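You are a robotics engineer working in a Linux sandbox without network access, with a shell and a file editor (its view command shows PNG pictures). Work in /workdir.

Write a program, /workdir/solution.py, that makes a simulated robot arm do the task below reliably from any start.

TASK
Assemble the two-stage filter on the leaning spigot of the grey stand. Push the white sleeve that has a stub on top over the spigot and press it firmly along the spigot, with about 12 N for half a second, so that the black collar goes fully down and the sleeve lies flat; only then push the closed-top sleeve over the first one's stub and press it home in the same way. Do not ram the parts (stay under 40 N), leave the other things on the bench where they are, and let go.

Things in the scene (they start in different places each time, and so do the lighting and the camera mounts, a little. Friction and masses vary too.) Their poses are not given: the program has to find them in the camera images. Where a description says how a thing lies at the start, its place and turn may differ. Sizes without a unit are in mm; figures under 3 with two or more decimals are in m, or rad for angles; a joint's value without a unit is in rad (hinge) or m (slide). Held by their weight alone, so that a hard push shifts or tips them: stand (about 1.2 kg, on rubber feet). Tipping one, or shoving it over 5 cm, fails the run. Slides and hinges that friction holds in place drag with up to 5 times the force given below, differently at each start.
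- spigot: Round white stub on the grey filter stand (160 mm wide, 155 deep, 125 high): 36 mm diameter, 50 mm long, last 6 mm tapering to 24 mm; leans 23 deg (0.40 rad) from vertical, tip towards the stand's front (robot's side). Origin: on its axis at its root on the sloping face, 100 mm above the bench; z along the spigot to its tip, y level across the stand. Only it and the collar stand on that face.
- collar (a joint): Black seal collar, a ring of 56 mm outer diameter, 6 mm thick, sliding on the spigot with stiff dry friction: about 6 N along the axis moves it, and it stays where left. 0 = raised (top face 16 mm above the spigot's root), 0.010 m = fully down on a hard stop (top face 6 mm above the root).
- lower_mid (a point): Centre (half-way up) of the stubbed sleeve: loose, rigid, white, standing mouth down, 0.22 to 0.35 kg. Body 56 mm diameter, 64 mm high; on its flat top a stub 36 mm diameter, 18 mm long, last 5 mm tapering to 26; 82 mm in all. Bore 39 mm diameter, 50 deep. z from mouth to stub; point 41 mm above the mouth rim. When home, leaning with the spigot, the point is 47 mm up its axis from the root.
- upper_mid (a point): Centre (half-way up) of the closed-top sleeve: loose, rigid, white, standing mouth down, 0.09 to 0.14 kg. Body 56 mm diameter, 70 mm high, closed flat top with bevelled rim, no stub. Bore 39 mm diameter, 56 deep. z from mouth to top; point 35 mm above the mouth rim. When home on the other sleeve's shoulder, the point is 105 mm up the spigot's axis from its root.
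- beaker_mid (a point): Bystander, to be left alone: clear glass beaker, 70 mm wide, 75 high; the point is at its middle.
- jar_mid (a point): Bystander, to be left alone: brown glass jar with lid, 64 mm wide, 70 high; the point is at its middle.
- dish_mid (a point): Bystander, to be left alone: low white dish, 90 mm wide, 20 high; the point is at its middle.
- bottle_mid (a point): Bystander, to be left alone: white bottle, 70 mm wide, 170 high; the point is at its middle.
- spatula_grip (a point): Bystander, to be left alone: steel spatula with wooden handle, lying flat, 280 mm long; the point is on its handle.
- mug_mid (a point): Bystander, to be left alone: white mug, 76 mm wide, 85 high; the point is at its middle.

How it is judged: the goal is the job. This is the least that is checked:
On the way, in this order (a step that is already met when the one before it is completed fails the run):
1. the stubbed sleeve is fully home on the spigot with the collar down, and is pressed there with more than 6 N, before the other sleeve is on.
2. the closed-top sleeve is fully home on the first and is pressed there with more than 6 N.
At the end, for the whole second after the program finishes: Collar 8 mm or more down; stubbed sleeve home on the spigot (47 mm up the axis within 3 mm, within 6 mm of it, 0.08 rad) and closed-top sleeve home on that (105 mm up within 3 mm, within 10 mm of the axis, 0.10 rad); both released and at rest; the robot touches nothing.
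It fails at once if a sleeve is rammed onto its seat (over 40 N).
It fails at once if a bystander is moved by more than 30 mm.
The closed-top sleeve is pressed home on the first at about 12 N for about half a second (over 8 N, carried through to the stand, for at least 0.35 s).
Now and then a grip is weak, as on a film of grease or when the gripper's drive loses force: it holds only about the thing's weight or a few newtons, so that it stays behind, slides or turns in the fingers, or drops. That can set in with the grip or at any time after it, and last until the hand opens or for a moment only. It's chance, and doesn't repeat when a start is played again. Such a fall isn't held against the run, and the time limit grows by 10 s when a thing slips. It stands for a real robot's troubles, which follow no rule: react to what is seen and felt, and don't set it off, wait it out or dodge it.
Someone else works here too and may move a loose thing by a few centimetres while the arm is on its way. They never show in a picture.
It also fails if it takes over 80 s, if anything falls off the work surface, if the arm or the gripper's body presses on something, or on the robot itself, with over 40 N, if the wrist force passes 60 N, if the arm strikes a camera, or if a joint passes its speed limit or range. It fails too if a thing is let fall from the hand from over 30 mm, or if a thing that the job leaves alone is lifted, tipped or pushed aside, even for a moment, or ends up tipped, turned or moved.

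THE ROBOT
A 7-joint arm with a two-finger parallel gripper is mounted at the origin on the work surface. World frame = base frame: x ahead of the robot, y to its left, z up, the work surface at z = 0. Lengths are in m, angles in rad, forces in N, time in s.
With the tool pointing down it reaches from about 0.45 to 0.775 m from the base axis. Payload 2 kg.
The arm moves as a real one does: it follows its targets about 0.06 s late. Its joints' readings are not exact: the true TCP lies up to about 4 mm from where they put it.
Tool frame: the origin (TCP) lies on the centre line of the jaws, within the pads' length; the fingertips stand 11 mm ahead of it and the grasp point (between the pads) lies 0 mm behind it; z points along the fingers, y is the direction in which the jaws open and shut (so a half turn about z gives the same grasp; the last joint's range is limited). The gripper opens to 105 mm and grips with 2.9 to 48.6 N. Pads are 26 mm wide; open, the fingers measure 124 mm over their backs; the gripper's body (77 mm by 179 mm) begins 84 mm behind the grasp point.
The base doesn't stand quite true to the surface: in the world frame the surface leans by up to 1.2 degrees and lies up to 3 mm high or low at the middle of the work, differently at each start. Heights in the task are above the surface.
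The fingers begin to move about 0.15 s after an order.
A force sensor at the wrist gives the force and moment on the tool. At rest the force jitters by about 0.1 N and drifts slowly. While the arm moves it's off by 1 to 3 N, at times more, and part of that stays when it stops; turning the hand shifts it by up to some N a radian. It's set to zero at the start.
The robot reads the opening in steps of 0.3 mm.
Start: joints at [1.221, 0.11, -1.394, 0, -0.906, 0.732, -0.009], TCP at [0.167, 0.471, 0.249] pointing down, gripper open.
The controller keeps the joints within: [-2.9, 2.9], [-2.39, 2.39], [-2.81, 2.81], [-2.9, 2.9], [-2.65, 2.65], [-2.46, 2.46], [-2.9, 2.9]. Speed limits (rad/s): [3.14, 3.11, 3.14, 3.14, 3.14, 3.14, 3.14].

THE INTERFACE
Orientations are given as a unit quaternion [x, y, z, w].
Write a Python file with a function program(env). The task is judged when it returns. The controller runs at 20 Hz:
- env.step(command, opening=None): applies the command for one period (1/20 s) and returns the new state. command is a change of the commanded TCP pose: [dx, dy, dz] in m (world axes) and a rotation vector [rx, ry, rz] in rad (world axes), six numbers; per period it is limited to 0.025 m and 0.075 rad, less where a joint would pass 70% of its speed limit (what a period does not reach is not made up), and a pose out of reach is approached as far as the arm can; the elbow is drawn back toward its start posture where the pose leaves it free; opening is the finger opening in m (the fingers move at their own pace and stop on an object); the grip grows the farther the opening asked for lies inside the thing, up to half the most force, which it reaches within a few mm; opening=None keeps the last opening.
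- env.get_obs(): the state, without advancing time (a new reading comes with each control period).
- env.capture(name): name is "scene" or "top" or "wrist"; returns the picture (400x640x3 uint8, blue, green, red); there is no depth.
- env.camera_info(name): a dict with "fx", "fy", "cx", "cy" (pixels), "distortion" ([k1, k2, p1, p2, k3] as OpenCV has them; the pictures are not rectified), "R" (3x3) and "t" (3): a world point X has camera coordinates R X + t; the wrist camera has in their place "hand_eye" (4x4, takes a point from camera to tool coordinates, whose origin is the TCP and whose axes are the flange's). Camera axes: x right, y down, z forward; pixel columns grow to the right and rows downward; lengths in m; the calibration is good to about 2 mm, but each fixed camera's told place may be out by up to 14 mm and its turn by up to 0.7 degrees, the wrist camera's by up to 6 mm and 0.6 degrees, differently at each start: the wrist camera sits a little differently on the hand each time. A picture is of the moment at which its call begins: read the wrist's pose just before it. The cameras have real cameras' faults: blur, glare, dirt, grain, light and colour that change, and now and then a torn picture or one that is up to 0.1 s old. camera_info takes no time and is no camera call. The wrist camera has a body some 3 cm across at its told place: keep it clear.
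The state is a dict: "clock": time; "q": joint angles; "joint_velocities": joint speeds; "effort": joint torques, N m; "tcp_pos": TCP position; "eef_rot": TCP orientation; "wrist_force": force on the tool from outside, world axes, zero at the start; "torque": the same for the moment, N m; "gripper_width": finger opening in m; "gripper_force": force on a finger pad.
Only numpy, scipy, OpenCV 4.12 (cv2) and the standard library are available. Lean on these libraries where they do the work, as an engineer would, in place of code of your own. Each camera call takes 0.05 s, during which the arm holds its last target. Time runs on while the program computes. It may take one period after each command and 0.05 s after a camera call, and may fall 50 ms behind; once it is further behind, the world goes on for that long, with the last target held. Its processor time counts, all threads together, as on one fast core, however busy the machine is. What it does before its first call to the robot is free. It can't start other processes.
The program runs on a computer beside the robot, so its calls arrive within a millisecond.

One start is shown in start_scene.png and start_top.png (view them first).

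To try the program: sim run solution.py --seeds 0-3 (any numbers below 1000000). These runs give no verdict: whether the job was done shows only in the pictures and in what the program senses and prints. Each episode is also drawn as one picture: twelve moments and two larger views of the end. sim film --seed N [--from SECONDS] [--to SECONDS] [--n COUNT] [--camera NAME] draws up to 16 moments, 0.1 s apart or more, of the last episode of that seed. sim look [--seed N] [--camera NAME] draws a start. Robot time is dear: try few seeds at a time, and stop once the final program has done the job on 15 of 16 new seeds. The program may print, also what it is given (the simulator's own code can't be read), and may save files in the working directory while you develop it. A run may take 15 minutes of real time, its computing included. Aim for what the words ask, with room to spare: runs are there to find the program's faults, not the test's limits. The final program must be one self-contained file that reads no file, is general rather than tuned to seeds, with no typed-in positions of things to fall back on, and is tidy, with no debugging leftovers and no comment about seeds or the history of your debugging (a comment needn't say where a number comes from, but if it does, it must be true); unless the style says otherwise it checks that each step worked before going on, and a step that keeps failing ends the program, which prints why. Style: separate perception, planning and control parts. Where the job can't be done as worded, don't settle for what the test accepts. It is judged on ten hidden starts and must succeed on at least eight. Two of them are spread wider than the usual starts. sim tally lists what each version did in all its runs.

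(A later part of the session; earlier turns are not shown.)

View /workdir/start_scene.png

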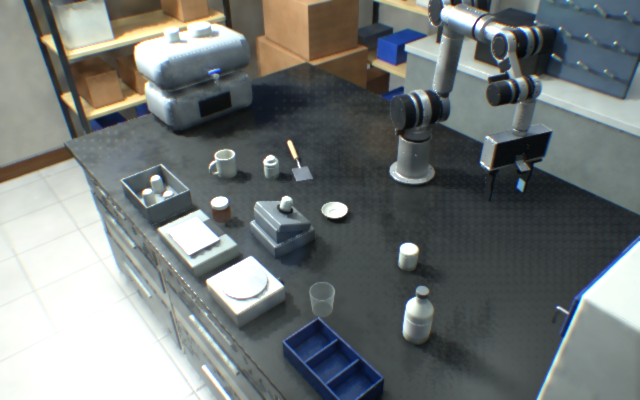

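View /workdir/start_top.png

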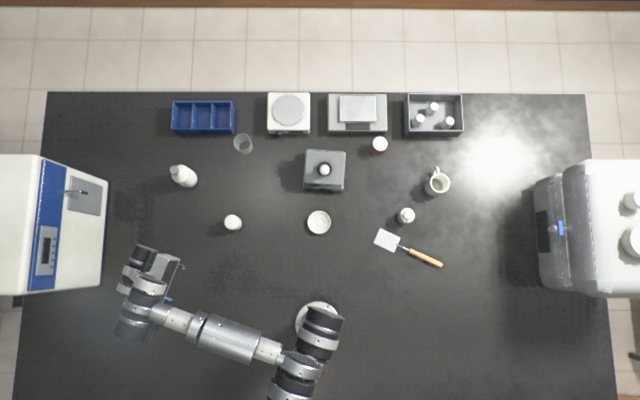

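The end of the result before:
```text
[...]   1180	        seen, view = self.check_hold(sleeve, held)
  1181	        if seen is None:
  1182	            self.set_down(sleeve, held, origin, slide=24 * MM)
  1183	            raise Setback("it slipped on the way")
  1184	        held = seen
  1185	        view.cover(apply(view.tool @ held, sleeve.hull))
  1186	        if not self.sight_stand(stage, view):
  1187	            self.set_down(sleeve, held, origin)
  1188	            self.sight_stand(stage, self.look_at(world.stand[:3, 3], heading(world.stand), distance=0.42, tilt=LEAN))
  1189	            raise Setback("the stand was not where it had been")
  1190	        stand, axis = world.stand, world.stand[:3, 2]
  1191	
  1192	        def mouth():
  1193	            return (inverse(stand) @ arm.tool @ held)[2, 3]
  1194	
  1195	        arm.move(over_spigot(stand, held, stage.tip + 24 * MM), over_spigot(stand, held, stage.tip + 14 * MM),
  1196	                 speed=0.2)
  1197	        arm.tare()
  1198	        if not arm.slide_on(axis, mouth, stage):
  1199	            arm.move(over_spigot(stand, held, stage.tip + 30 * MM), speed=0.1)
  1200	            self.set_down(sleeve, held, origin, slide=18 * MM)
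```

```bash
cd /workdir && cat -n solution.py | sed -n 793,952p
```

```bash
cd /workdir && cat -n solution.py | sed -n '1196,1400p'; sim tally; python3 -m pyflakes solution.py; cat dev/ed.py
```

```text
   793	    def wait(self, periods, opening=None):
   794	        for _ in range(periods):
   795	            self.step(opening=opening)
   796	
   797	    def tare(self):
   798	        readings = []
   799	        for _ in range(3):
   800	            self.step()
   801	            readings.append(self.raw_force)
   802	        self.zero = np.mean(readings, 0)
   803	
   804	    def settle(self):
   805	        self.wait(2)
   806	        for _ in range(6):
   807	            before = self.tool
   808	            self.step()
   809	            if np.linalg.norm(self.tool[:3, 3] - before[:3, 3]) < 0.4 * MM:
   810	                break
   811	
   812	    def move(self, *corners, speed=0.4, opening=None, stop=lambda: False):
   813	        """Go through the corners; False if the stop condition ended the move early."""
   814	        for _ in range(3):
   815	            for target in smooth_path([self.target, *corners], speed):
   816	                self.step(target, opening)
   817	                if stop():
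   818	                    return False
   819	            self.settle()
   820	            error = difference(self.target, self.tool)
   821	            if np.linalg.norm(error[:3]) < 7 * MM and np.linalg.norm(error[3:]) < 0.03:
   822	                return True
   823	            # The controller drops what a period does not reach: go on from where the arm is.
   824	            self.wait(4)
   825	            self.target, corners = self.tool, corners[-1:]
   826	        raise Setback("the arm cannot reach its goal")
   827	
   828	    def pushed(self, limit):
   829	        """A stop condition: the wrist force has changed by more than limit from what it is now."""
   830	        start = self.raw_force
   831	        return lambda: np.linalg.norm(self.raw_force - start) > limit
   832	
   833	    def grip(self, opening):
   834	        self.wait(4, opening)
   835	        for _ in range(30):
   836	            before = self.width
   837	            self.step()
   838	            if abs(self.width - before) < 0.4 * MM:
   839	                break
   840	
   841	    def creep(self, axis, speed, slack=2.5):
   842	        """One period down the axis, giving way to sideways forces above slack."""
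   843	        sideways = self.force - (self.force @ axis) * axis
   844	        give = np.clip((np.linalg.norm(sideways) - slack) * 0.1 * MM, 0, 0.7 * MM)
   845	        self.step(shifted(self.target, unit(sideways) * give - axis * speed * PERIOD))
   846	
   847	    def feel(self, axis, height, floor, speed_at):
   848	        """Creep down the axis until something is touched (True) or height() is at floor."""
   849	        for _ in range(200):
   850	            if self.force @ axis > TOUCH_FORCE or height() < floor:
   851	                break
   852	            self.creep(axis, speed_at(height()))
   853	        return self.force @ axis > TOUCH_FORCE
   854	
   855	    def slide_on(self, axis, mouth, stage):
   856	        """Slide the held sleeve over its pin down to its seat; False if it jams on the way."""
   857	        def speed_at(height):
   858	            if height < stage.seat + 4 * MM:
   859	                return 8 * MM
   860	            return 14 * MM if -8 * MM < height - stage.tip < 4 * MM else 20 * MM
   861	
   862	        for _ in range(30):
   863	            if not self.feel(axis, mouth, stage.seat - 5 * MM, speed_at) or mouth() < stage.seat + 7 * MM:
   864	                return True
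   865	            self.creep(axis, np.clip((6.0 - self.force @ axis) * 1.5 * MM, -8 * MM, 4 * MM), slack=1.0)
   866	        return mouth() < stage.tip - 12 * MM
   867	
   868	    def drive_home(self, axis, excess):
   869	        """Push the collar down to its hard stop; excess() is the estimated way still to go.
   870	
   871	        The collar slides at a steady force, and the stop shows as a rise above that force.
   872	        """
   873	        start, drag, recent = excess(), 0.0, []
   874	        for _ in range(240):
   875	            force, travel = self.force @ axis, start - excess()
   876	            recent = (recent + [travel])[-4:]
   877	            if excess() > 5.5 * MM or (travel < 3 * MM and start > 2.5 * MM):
   878	                drag, limit = max(force, 0.7 * drag + 0.3 * force), MOST_FORCE
   879	            else:
   880	                limit = np.clip(drag + 2.5, PRESS_FORCE - 1.0, MOST_FORCE)
   881	            if force < limit:
   882	                speed = np.interp(force, [12, 24], [7 * MM, 3 * MM]) * (1.0 if travel < 6 * MM else 0.4)
   883	                self.creep(axis, speed, slack=4.0)
   884	            else:
   885	                self.step()
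   886	                if max(recent) - min(recent) < 0.1 * MM:
   887	                    return
   888	
   889	    def hold_press(self, axis):
   890	        """Press with about PRESS_FORCE for PRESS_PERIODS; False if that could not be held.
   891	
   892	        Friction in the joints makes the force drop by several newtons at once when the arm
   893	        backs off, so it does that only for a force that is clearly too high.
   894	        """
   895	        held = 0
   896	        for _ in range(120):
   897	            error = PRESS_FORCE - self.force @ axis
   898	            held = held + 1 if -4.5 < error < 2.0 else 0
   899	            if held > PRESS_PERIODS:
   900	                return True
   901	            speed = np.clip(error * 1.2 * MM, -8 * MM, 5 * MM) if error > 0.8 or error < -4.2 else 0.0
   902	            self.creep(axis, speed, slack=4.0)
   903	        return False
   904	
   905	
   906	# ================================================================================================
   907	# The job
   908	# ================================================================================================
   909	
   910	ATTEMPTS = 5
   911	
   912	
   913	class Job:
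   914	    def __init__(self, env):
   915	        self.env = env
   916	        self.arm = Arm(env)
   917	        self.camera = Camera(env.camera_info("wrist"))
   918	        self.world = World()
   919	        self.first_views = []
   920	        self.slip_alarms = Counter()
   921	
   922	    def say(self, message):
   923	        print(f"{self.arm.clock:5.1f} s  {message}")
   924	
   925	    def run(self):
   926	        self.survey()
   927	        for stage in STAGES:
   928	            for _ in range(ATTEMPTS):
   929	                try:
   930	                    self.assemble(stage)
   931	                    break
   932	                except Setback as setback:
   933	                    self.say(f"{stage.sleeve.name}: {setback}")
   934	            else:
   935	                raise Failure(f"the {stage.sleeve.name} is not home after {ATTEMPTS} attempts")
   936	        self.say("both sleeves are home and released")
   937	
   938	    def assemble(self, stage):
   939	        sleeve = stage.sleeve
   940	        if sleeve not in self.world.seated:
   941	            if sleeve not in self.world.sleeves:
   942	                self.find_again(sleeve)
   943	            turns = 0
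   944	            while posture(self.world.sleeves[sleeve]) != "standing":
   945	                turns += 1
   946	                if turns > 3:
   947	                    raise Failure(f"the {sleeve.name} cannot be stood up")
   948	                self.turn_over(sleeve)
   949	                self.say(f"{sleeve.name} is {posture(self.world.sleeves[sleeve])} now")
   950	            self.put_on(stage, self.pick(sleeve))
   951	        self.press(stage)
   952
```

```text
  1196	                 speed=0.2)
  1197	        arm.tare()
  1198	        if not arm.slide_on(axis, mouth, stage):
  1199	            arm.move(over_spigot(stand, held, stage.tip + 30 * MM), speed=0.1)
  1200	            self.set_down(sleeve, held, origin, slide=18 * MM)
  1201	            raise Setback("it jammed on the end of its pin")
  1202	        self.say(f"{sleeve.name} slid on to {mouth() / MM:.1f} mm")
  1203	        top = max(mouth(), stage.seat) + sleeve.height
  1204	        arm.wait(6, OPEN)
  1205	        arm.move(pose(apply(stand, (top + FINGERTIP + 14 * MM) * UP), stand[:3, :3] @ hand_rotation(0.0)), speed=0.2)
  1206	        world.seated.add(sleeve)
  1207	
  1208	    def press(self, stage):
  1209	        """Press the seated sleeve home with the closed fingertips, check its height and back away."""
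  1210	        arm, stand, sleeve = self.arm, self.world.stand, stage.sleeve
  1211	        axis, top = stand[:3, 2], stage.seat + sleeve.height
  1212	
  1213	        def fingertips():
  1214	            return (inverse(stand) @ arm.tool)[2, 3] - FINGERTIP
  1215	
  1216	        def excess():
  1217	            return fingertips() - stage.home - sleeve.height
  1218	
  1219	        def above(height):
  1220	            return pose(apply(stand, (top + FINGERTIP + height) * UP), stand[:3, :3] @ hand_rotation(0.0))
  1221	
  1222	        if np.linalg.norm(difference(above(14 * MM), arm.target)[:3]) > 10 * MM:
  1223	            arm.move(above(14 * MM), speed=0.08, stop=arm.pushed(9.0))
  1224	        arm.grip(SHUT)
  1225	        arm.tare()
  1226	        if not arm.feel(axis, fingertips, stage.home + sleeve.height - 7 * MM,
  1227	                        lambda height: 16 * MM if height > top + 4 * MM else 6 * MM):
  1228	            self.world.seated.discard(sleeve)
  1229	            arm.move(above(30 * MM), speed=0.2)
  1230	            raise Setback("it is not on its pin")
  1231	        start = excess()
  1232	        if stage.seat > stage.home and start < 16 * MM:
  1233	            arm.drive_home(axis, excess)
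  1234	        needed = max(arm.force @ axis, PRESS_FORCE)
  1235	        held = arm.hold_press(axis)
  1236	        force, end = arm.force @ axis, excess()
  1237	        arm.move(above(35 * MM), speed=0.2)
  1238	        collar_moved = start - end > 5 * MM
  1239	        if not held or abs(end) > (6 if collar_moved else 4) * MM:
  1240	            raise Setback(f"it did not go home: {end / MM:+.1f} mm from there under {force:.0f} N")
  1241	        self.world.stand = shifted(stand, end * axis)
  1242	        self.say(f"{sleeve.name} pressed home: {(start - end) / MM:.1f} mm of travel, {needed:.0f} N at the stop, "
  1243	                 f"held at {force:.1f} N, {end / MM:+.1f} mm from the expected height")
  1244	
  1245	
  1246	def program(env):
  1247	    job = Job(env)
  1248	    try:
  1249	        job.run()
  1250	    except (Failure, Setback) as reason:
  1251	        job.say(f"stopped: {reason}")
versions 1-4: 9 runs
version 5, dev/run.py: 4 runs, on seeds 2-5; peak wrist force 17 N, highest fall 100 mm, largest shift of a thing to be left alone 34 mm
version 6, dev/run.py: 6 runs, on seeds 6-11; peak wrist force 20 N, highest fall 0 mm, largest shift of a thing to be left alone 0 mm
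version 7, dev/run.py: 1 runs, on seeds 10; peak wrist force 14 N, highest fall 129 mm, largest shift of a thing to be left alone 0 mm
version 8, dev/run.py: 1 runs, on seeds 11; peak wrist force 33 N, highest fall 157 mm, largest shift of a thing to be left alone 0 mm
version 9, dev/run.py: 3 runs, on seeds 11-13; peak wrist force 65 N, highest fall 144 mm, largest shift of a thing to be left alone 5 mm
version 10, dev/run.py: 3 runs, on seeds 11,13-14; peak wrist force 17 N, highest fall 168 mm, largest shift of a thing to be left alone 29 mm
version 11, dev/run.py: 2 runs, on seeds 15-16; peak wrist force 14 N, highest fall 141 mm, largest shift of a thing to be left alone 48 mm
version 12, dev/run.py: 2 runs, on seeds 17-18; peak wrist force 15 N, highest fall 104 mm, largest shift of a thing to be left alone 16 mm
version 13, dev/run.py: 1 runs, on seeds 16; peak wrist force 14 N, highest fall 170 mm, largest shift of a thing to be left alone 12 mm
version 14, dev/run.py: 1 runs, on seeds 18; peak wrist force 15 N, highest fall 60 mm, largest shift of a thing to be left alone 0 mm
version 15, dev/run.py: 1 runs, on seeds 18; peak wrist force 3 N, highest fall 1 mm, largest shift of a thing to be left alone 0 mm
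version 16, dev/run.py: 6 runs, on seeds 18-23; peak wrist force 14 N, highest fall 0 mm, largest shift of a thing to be left alone 0 mm
The program as it stands hasn't run.
s=open('/workdir/solution.py').read()
def rep(a,b):
    global s
    assert s.count(a)==1,(s.count(a),a)
    s=s.replace(a,b)
def between(a,b,new):
    global s
    assert s.count(a)==1,(s.count(a),a)
    i=s.index(a);j=s.index(b,i);s=s[:i]+new+s[j:]
def save(): open('/workdir/solution.py','w').write(s)
```

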